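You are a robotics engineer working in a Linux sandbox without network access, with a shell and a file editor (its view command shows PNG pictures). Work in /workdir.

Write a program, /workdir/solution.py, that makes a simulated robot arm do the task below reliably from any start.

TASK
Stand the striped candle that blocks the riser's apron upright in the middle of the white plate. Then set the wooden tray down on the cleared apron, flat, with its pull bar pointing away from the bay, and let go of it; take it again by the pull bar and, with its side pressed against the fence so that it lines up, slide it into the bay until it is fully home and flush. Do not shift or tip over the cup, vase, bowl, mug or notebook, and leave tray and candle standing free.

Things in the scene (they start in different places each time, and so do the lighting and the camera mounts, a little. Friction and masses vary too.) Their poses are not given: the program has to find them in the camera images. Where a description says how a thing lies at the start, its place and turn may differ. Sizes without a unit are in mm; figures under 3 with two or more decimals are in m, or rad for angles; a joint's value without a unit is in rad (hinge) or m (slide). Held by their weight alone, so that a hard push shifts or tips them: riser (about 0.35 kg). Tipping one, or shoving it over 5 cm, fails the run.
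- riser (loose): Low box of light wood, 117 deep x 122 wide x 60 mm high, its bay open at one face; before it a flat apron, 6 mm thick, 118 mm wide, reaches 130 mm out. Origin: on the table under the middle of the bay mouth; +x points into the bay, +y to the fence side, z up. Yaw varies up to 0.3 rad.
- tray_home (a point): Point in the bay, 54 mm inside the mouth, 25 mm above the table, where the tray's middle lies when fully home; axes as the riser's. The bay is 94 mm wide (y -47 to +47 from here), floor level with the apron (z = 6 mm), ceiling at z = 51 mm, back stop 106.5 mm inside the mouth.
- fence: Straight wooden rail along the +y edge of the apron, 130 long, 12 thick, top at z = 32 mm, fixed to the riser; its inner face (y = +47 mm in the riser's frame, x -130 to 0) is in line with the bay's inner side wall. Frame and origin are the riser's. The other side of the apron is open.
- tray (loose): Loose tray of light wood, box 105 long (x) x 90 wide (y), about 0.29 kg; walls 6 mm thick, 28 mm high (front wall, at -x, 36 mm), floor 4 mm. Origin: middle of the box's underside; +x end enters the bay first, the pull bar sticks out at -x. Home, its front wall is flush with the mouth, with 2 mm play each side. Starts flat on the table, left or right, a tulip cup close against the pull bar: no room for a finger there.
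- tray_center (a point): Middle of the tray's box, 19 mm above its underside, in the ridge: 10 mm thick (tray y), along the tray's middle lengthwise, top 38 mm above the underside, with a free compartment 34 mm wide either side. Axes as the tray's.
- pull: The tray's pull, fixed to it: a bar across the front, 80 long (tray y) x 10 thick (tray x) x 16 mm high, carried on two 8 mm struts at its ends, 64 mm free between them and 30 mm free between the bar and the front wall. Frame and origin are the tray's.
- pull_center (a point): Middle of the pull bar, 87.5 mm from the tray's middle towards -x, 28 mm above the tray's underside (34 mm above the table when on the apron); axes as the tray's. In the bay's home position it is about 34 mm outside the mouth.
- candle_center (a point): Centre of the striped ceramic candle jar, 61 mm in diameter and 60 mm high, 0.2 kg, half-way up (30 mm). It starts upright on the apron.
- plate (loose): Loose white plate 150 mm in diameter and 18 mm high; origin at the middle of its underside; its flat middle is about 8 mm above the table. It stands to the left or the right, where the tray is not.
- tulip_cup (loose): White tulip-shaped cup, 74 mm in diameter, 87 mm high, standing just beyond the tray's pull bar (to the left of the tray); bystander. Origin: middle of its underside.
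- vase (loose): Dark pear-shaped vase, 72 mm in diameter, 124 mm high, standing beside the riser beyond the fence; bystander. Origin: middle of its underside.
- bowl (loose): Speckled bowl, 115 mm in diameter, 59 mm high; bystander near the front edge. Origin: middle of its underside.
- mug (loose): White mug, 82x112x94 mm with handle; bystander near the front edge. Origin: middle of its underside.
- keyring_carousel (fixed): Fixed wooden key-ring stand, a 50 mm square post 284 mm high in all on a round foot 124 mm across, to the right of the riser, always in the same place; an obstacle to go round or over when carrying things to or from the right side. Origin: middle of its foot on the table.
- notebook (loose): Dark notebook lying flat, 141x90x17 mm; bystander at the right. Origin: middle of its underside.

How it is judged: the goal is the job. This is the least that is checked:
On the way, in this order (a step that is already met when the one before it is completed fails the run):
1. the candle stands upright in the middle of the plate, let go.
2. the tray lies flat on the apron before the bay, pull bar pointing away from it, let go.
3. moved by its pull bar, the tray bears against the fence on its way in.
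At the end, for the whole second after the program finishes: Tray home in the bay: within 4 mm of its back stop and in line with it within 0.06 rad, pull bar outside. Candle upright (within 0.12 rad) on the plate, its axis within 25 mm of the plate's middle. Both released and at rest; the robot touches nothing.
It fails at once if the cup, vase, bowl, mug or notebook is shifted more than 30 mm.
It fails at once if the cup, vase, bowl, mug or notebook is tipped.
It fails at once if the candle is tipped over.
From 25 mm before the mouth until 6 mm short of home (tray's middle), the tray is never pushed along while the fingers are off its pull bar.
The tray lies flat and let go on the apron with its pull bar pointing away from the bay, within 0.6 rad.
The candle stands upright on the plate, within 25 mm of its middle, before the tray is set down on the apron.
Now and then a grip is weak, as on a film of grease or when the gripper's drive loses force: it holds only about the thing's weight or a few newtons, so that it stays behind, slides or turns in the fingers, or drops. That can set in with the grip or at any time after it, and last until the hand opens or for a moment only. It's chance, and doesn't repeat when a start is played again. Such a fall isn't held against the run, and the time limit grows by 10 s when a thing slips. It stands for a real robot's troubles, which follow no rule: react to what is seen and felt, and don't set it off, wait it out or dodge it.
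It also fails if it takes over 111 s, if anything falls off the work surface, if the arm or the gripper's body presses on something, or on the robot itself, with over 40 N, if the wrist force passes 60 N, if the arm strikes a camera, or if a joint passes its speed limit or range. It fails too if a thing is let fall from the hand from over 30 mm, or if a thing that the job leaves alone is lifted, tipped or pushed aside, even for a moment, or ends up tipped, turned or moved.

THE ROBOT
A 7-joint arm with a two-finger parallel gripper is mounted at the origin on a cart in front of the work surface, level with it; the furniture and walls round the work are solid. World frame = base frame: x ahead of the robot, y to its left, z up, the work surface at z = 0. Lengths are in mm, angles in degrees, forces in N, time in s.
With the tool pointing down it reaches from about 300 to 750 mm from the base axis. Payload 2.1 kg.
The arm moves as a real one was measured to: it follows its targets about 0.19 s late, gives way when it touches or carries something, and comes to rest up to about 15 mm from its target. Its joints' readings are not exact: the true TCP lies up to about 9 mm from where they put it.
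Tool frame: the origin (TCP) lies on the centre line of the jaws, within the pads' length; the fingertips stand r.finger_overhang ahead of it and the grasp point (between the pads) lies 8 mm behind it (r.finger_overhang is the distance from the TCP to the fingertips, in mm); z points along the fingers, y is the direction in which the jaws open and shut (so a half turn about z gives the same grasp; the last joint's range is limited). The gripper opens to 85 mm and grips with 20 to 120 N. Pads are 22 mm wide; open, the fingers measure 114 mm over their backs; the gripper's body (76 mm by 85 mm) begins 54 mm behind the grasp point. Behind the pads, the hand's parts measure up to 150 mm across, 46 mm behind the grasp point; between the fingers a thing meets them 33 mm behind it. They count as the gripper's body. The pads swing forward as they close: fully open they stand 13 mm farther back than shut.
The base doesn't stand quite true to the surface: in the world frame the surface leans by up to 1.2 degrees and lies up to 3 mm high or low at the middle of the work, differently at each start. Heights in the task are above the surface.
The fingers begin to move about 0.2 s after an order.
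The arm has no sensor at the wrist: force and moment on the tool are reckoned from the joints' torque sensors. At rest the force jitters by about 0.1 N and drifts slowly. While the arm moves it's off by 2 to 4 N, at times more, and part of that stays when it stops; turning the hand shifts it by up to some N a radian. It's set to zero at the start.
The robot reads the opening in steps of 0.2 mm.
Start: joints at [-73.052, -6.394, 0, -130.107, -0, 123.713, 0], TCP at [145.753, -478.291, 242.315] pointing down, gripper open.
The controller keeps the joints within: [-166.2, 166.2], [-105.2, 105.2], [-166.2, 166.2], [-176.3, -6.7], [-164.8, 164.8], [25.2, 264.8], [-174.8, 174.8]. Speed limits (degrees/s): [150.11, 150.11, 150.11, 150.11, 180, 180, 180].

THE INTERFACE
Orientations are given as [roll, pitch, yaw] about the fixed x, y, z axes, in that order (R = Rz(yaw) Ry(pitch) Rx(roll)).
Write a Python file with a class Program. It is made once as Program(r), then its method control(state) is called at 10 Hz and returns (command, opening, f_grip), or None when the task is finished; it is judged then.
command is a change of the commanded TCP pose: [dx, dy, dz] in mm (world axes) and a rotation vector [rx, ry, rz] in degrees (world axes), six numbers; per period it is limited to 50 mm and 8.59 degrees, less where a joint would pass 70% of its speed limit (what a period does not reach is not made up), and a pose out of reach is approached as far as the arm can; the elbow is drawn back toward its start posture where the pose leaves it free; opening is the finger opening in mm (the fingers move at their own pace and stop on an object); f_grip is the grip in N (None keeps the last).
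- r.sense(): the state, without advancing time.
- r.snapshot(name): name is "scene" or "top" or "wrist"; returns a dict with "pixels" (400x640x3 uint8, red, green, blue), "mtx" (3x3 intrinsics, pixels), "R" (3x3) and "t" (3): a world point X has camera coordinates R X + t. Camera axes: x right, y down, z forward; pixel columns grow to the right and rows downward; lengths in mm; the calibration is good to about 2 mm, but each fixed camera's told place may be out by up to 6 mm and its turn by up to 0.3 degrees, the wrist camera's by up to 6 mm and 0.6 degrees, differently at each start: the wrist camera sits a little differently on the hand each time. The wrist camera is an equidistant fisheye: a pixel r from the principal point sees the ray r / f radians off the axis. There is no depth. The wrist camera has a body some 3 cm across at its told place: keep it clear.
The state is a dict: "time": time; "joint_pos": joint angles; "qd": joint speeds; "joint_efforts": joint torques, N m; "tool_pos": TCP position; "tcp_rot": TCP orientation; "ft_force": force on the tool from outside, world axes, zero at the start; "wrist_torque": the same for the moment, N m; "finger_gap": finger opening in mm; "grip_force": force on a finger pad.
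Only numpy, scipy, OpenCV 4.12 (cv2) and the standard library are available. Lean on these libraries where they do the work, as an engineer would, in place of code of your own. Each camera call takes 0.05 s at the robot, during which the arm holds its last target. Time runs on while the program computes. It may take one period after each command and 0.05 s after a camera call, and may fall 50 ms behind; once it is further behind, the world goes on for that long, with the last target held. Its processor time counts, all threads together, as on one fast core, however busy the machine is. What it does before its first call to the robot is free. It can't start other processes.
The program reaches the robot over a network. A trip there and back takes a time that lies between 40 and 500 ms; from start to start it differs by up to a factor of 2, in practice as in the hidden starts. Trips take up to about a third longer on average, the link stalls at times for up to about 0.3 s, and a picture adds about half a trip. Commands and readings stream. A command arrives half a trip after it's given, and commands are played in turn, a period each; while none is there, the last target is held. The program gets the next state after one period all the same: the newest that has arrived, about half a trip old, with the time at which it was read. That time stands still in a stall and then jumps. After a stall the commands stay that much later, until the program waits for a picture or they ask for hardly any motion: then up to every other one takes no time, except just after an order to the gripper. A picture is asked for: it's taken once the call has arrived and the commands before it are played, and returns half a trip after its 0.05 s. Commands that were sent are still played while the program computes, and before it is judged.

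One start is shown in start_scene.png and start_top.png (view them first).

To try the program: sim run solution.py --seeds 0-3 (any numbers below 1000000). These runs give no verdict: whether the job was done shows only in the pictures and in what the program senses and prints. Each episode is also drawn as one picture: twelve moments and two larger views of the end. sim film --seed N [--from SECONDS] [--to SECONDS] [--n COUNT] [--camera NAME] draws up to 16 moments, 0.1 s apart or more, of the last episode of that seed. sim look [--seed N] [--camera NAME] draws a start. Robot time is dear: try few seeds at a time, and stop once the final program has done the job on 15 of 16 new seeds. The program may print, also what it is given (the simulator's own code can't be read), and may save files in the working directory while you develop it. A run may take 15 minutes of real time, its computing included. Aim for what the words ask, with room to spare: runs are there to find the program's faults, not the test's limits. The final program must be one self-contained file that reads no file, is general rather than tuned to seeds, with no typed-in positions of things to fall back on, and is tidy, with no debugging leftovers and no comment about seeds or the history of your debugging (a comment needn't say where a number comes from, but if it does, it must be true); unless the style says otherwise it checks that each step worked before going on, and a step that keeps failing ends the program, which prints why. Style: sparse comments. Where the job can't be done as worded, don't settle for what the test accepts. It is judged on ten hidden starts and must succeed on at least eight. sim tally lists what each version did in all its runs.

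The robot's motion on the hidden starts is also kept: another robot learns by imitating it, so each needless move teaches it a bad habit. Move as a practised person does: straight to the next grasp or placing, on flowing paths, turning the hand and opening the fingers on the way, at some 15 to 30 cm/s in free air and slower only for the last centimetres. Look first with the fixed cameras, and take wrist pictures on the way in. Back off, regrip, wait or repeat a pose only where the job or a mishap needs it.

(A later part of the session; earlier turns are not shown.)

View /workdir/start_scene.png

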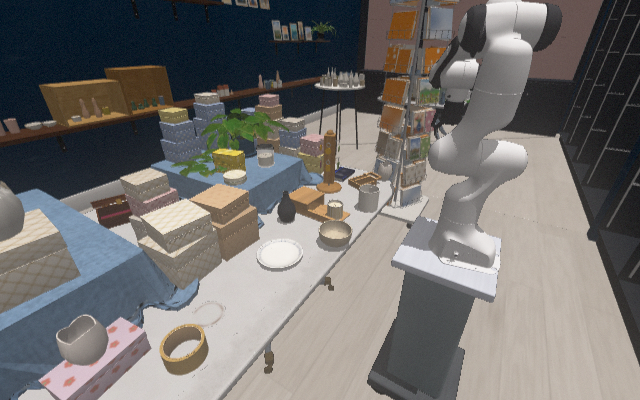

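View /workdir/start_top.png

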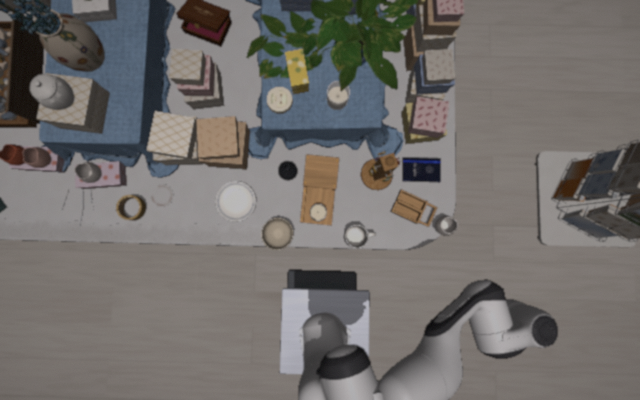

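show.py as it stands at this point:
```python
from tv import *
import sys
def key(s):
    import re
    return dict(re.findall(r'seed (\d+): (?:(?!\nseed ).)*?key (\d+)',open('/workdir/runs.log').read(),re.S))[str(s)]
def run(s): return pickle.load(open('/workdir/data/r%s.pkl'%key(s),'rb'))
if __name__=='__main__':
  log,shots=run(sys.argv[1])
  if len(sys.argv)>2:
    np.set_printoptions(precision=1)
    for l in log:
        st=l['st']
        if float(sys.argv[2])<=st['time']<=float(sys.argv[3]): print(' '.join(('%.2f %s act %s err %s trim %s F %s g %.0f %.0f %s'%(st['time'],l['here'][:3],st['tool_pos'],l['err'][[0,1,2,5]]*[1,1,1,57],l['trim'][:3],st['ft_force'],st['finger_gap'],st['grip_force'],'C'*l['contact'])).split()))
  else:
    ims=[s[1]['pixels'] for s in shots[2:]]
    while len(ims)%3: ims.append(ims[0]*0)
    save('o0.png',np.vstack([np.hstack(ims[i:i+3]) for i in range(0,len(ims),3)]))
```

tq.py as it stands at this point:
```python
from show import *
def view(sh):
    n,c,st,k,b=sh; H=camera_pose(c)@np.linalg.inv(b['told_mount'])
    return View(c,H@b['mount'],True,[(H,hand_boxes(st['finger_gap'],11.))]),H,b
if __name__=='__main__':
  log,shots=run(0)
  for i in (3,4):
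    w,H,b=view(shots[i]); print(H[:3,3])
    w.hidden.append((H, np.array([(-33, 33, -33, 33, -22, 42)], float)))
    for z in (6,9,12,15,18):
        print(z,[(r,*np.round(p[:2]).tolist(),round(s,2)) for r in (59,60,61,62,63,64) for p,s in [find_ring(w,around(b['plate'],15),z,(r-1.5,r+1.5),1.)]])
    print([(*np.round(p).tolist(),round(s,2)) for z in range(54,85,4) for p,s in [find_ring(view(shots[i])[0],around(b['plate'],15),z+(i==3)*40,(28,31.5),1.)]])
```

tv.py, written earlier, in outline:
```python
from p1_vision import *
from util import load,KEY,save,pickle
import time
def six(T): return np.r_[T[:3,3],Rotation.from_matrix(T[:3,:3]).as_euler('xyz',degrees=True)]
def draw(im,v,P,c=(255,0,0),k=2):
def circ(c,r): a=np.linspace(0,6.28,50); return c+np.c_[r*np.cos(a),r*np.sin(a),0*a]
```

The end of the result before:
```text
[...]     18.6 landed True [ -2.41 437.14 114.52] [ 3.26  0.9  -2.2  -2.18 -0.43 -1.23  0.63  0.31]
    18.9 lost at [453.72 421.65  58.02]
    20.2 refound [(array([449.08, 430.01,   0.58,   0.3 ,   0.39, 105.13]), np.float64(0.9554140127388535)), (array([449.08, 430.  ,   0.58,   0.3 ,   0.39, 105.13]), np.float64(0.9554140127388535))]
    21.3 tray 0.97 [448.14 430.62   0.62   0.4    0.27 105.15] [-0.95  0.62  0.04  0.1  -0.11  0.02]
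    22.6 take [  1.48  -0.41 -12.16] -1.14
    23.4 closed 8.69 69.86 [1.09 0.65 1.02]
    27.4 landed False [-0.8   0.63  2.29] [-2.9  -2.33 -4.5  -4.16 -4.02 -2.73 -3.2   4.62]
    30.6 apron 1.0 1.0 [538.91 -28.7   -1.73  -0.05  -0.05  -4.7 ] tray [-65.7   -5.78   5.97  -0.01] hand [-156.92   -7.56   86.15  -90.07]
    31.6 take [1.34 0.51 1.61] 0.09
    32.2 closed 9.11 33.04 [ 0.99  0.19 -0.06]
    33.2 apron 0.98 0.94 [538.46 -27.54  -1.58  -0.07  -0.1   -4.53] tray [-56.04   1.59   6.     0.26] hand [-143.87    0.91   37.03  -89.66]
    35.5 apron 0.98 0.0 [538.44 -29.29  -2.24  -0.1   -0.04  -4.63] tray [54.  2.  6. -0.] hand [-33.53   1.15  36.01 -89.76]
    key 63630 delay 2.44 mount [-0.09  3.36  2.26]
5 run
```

```bash
cd /workdir; python3 show.py 9; sim tally | tail -2; cat > th.py <<'E'
from tq import *
for s in (2,3,4,5,6,7,8,10,11,12,13):
    log,shots=run(s); i=[k for k,x in enumerate(shots) if k>2 and abs((np.linalg.inv(x[4]['riser'])@x[4]['tray'])[0,3]-54)<.01][0]
    if s==4:i+=1
    w,H,b=view(shots[i]); o=[]
    for sp in ((8,8,.5,.004,.004,.04),(8,8,.01,1e-4,1e-4,.04),(8,8,3,1e-4,1e-4,.04),(8,8,.01,.004,.01,.04),(8,8,3,.01,.01,.04)):
        R,a=fit_outline(w,RISER_SHAPE,b['riser'],sp,[(b['tray'],TRAY)],12); o.append((np.linalg.inv(R)@H)[0,3]+87.5)
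    print(s,np.array(o))
E
python3 th.py
```

View /workdir/o0.png

```text
version 7, dev.py: 5 runs, on seeds 9-13; peak wrist force 10 N, highest fall 84 mm, largest shift of a thing to be left alone 37 mm
The program as it stands hasn't run.
2 [53.11 53.53 52.91 54.42 53.18]
3 [52.93 53.14 52.68 54.28 53.07]
4 [53.32 53.29 53.39 52.75 53.45]
5 [53.72 53.62 53.66 54.4  53.87]
6 [54.98 54.68 55.19 53.29 55.22]
7 [53.64 53.98 52.79 54.58 53.21]
8 [53.49 53.11 53.71 52.26 53.87]
10 [54.92 54.54 55.08 53.98 55.28]
11 [51.98 52.36 51.53 53.05 51.91]
12 [53.25 53.29 53.09 54.11 53.31]
13 [53.97 53.74 54.07 52.48 54.24]
```

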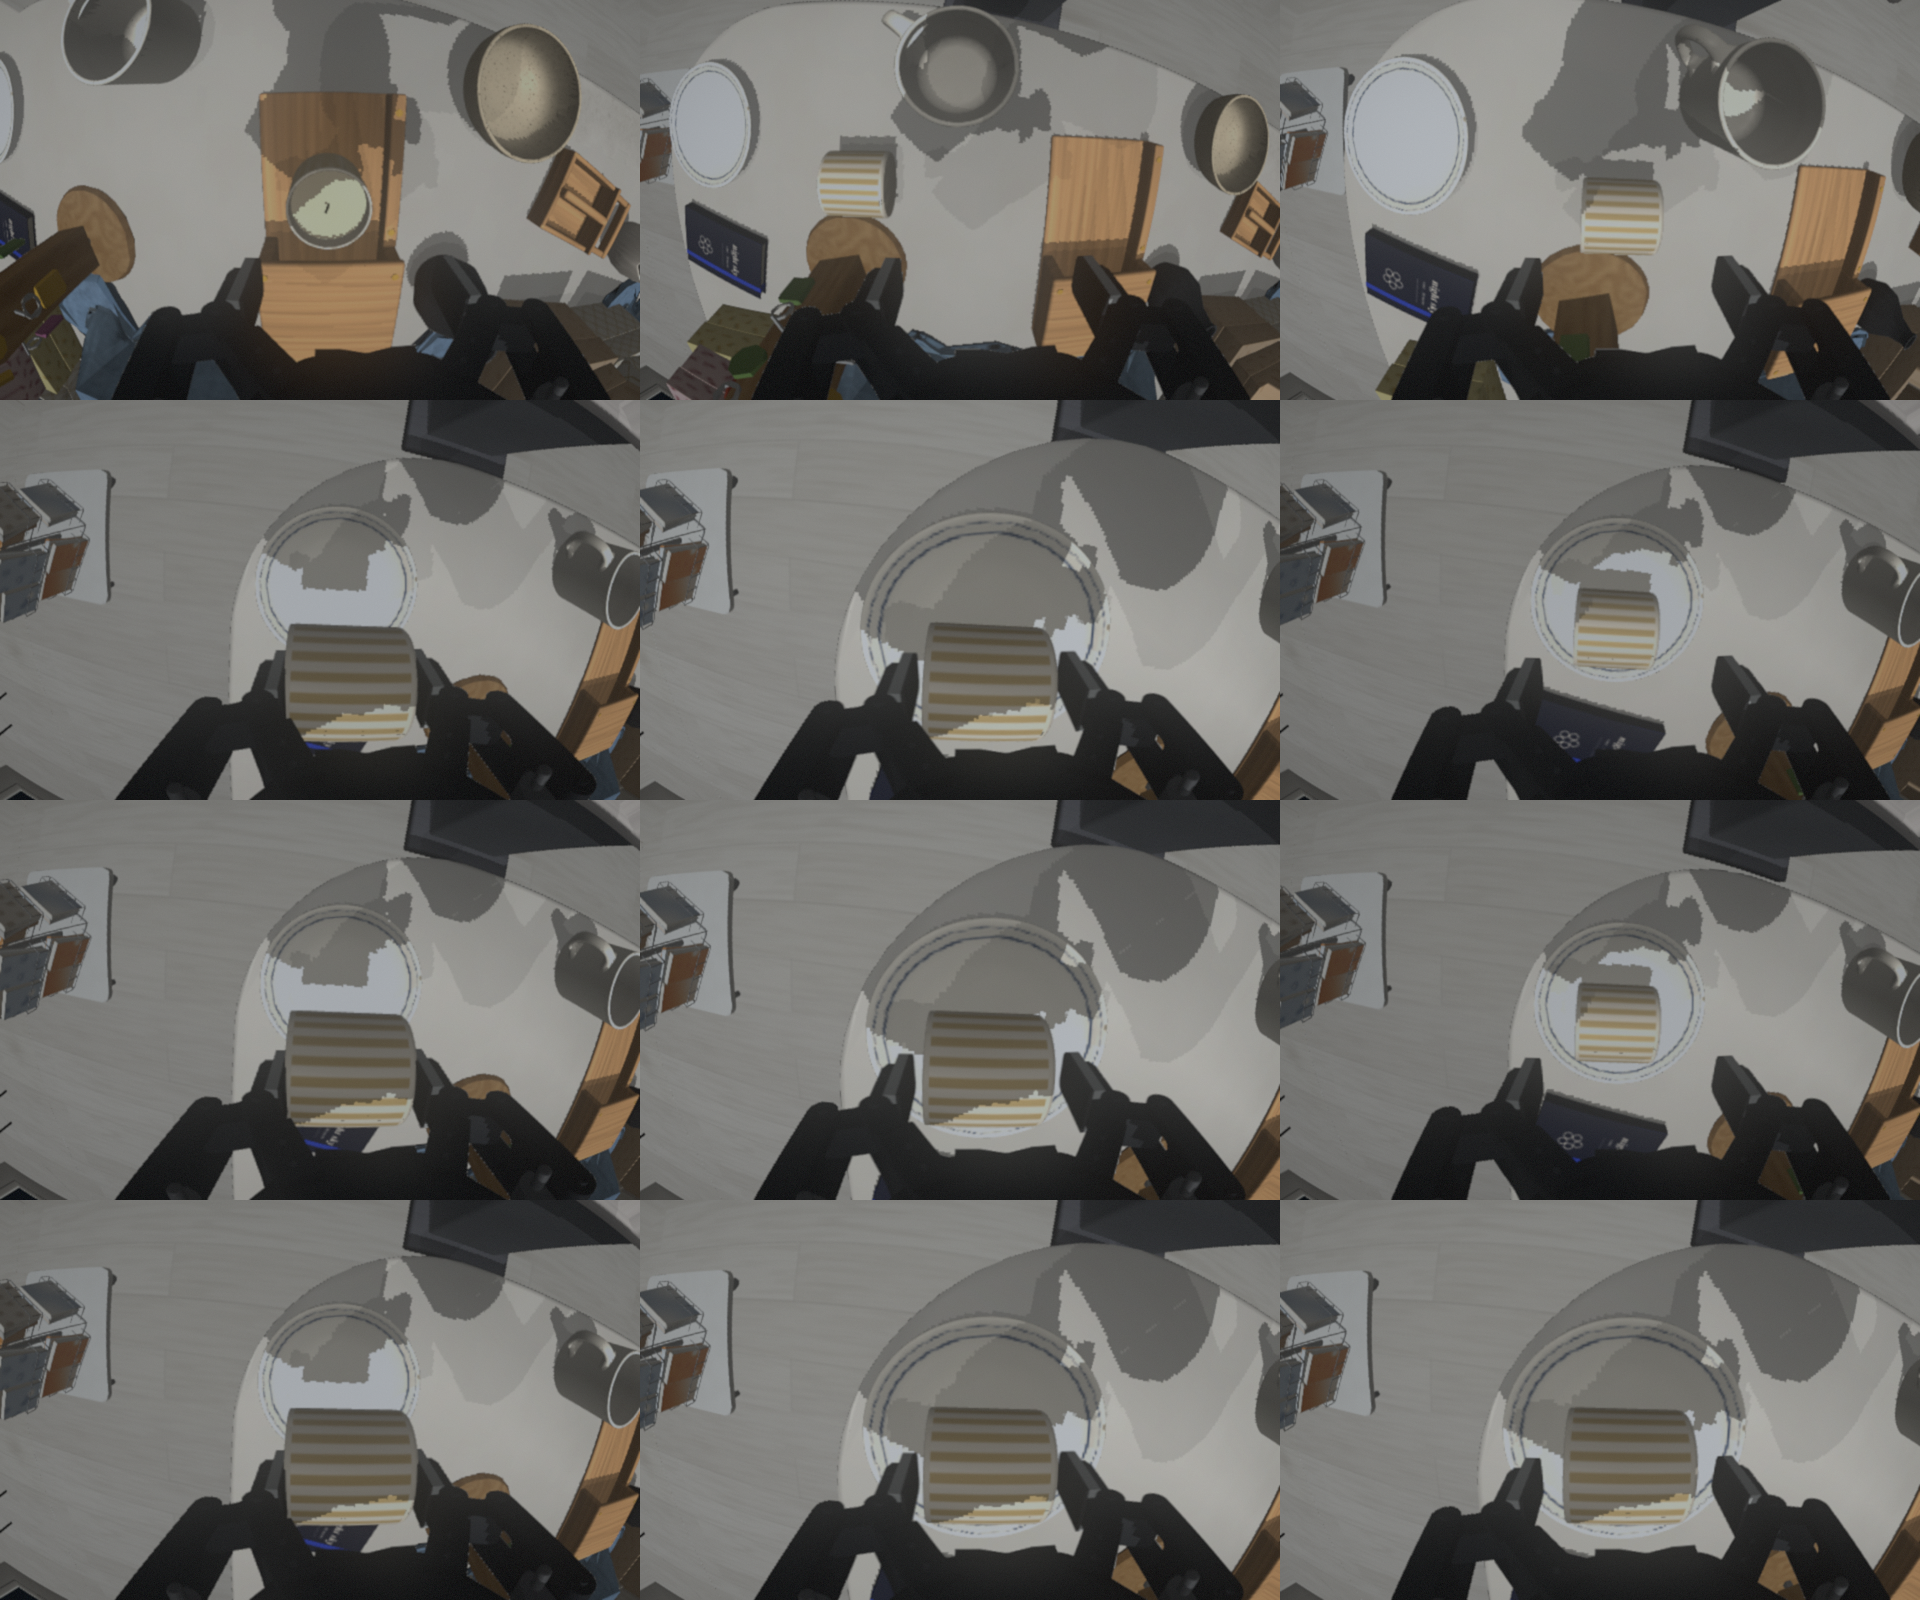

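```bash
cd /workdir; cat > tb.py <<'E'
from tv import *
def block(r,h): return np.array([(-r,r,-r,r,0,h)],float)
ims=[]
for s in range(16):
    d=load(s)['top']; v=View(d,camera_pose(d),False)
    R=find_riser(v); T=find_tray(v,WORK_AREA,0.)
    side=-np.sign(T[1,3]-R[1,3]); area=(290,760,*sorted((R[1,3]+side*120,side*640)))
    p,ps=find_ring(v,area,11,(60,67),3.,True); cup=apply(T,(-140,0,0))
    v.hidden=[(pose(p-[0,0,11]),block(60,18)),(T,TRAY),(R,RISER),(pose(cup),block(32,87))]
    A=(290,450,-400,400); t=time.time()
    b,bs=find_ring(v,A,59,(53,60),3.); v.hidden.append((pose(b*[1,1,0]),block(52,59)))
    m,ms=find_ring(v,A,94,(36,43),3.); t=time.time()-t; v.hidden.append((pose(m*[1,1,0]),block(45,94)))
    print(s,p,'%.2f'%ps,b,'%.2f'%bs,m,'%.2f next %.2f %.2f'%(ms,find_ring(v,A,94,(36,43),3.)[1],t))
    im=big(v,2)
    for P in (circ(b,57),circ(m,41),circ(cup+[0,0,45],37)): draw(im,v,P,k=2)
    ims.append(im[360:540,320:960])
save('o0.png',np.vstack([np.hstack(ims[i:i+2]) for i in range(0,16,2)]))
E
python3 tb.py; python3 -c "
from show import *
log,shots=run(12); save('o1.png',np.hstack([shots[i][1]['pixels'] for i in (2,6)]))"
```

View /workdir/o0.png

```text
0 [ 446. -286.   11.] 0.53 [353. 173.  59.] 0.80 [ 344. -109.   94.] 0.72 next 0.36 0.27
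1 [410.   469.09  11.  ] 0.68 [359. 233.  59.] 0.83 [ 347. -136.   94.] 0.84 next 0.38 0.21
2 [419.   350.74  11.  ] 0.74 [362. 152.  59.] 0.89 [ 362. -103.   94.] 0.80 next 0.43 0.17
3 [ 425. -313.   11.] 0.48 [350. 212.  59.] 0.85 [ 356. -106.   94.] 0.85 next 0.27 0.17
4 [443.   348.51  11.  ] 0.56 [350. 194.  59.] 0.91 [ 350. -136.   94.] 0.87 next 0.32 0.17
5 [500.   242.33  11.  ] 0.51 [347. 206.  59.] 0.93 [ 353. -103.   94.] 0.89 next 0.43 0.17
6 [398.   447.46  11.  ] 0.47 [356. 209.  59.] 0.91 [ 356. -100.   94.] 0.82 next 0.38 0.17
7 [404.   465.15  11.  ] 0.80 [350. 161.  59.] 0.94 [362. -85.  94.] 0.83 next 0.41 0.16
8 [ 437. -352.   11.] 0.69 [353. 155.  59.] 0.87 [ 353. -139.   94.] 0.86 next 0.33 0.17
9 [ 443. -376.   11.] 0.80 [365. 221.  59.] 0.81 [380. -88.  94.] 0.80 next 0.32 0.17
10 [431.   362.91  11.  ] 0.52 [362. 200.  59.] 0.91 [359. -91.  94.] 0.86 next 0.36 0.17
11 [410.   402.99  11.  ] 0.64 [344. 182.  59.] 0.76 [ 347. -100.   94.] 0.75 next 0.36 0.17
12 [ 398. -268.   11.] 0.78 [359. 170.  59.] 0.94 [ 356. -100.   94.] 0.85 next 0.30 0.17
13 [ 449. -361.   11.] 0.57 [365. 194.  59.] 0.90 [ 371. -121.   94.] 0.81 next 0.31 0.17
14 [458.   438.51  11.  ] 0.61 [362. 215.  59.] 0.90 [389. -64.  94.] 0.87 next 0.54 0.18
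15 [ 440. -355.   11.] 0.59 [356. 218.  59.] 0.91 [ 353. -148.   94.] 0.87 next 0.34 0.18
```

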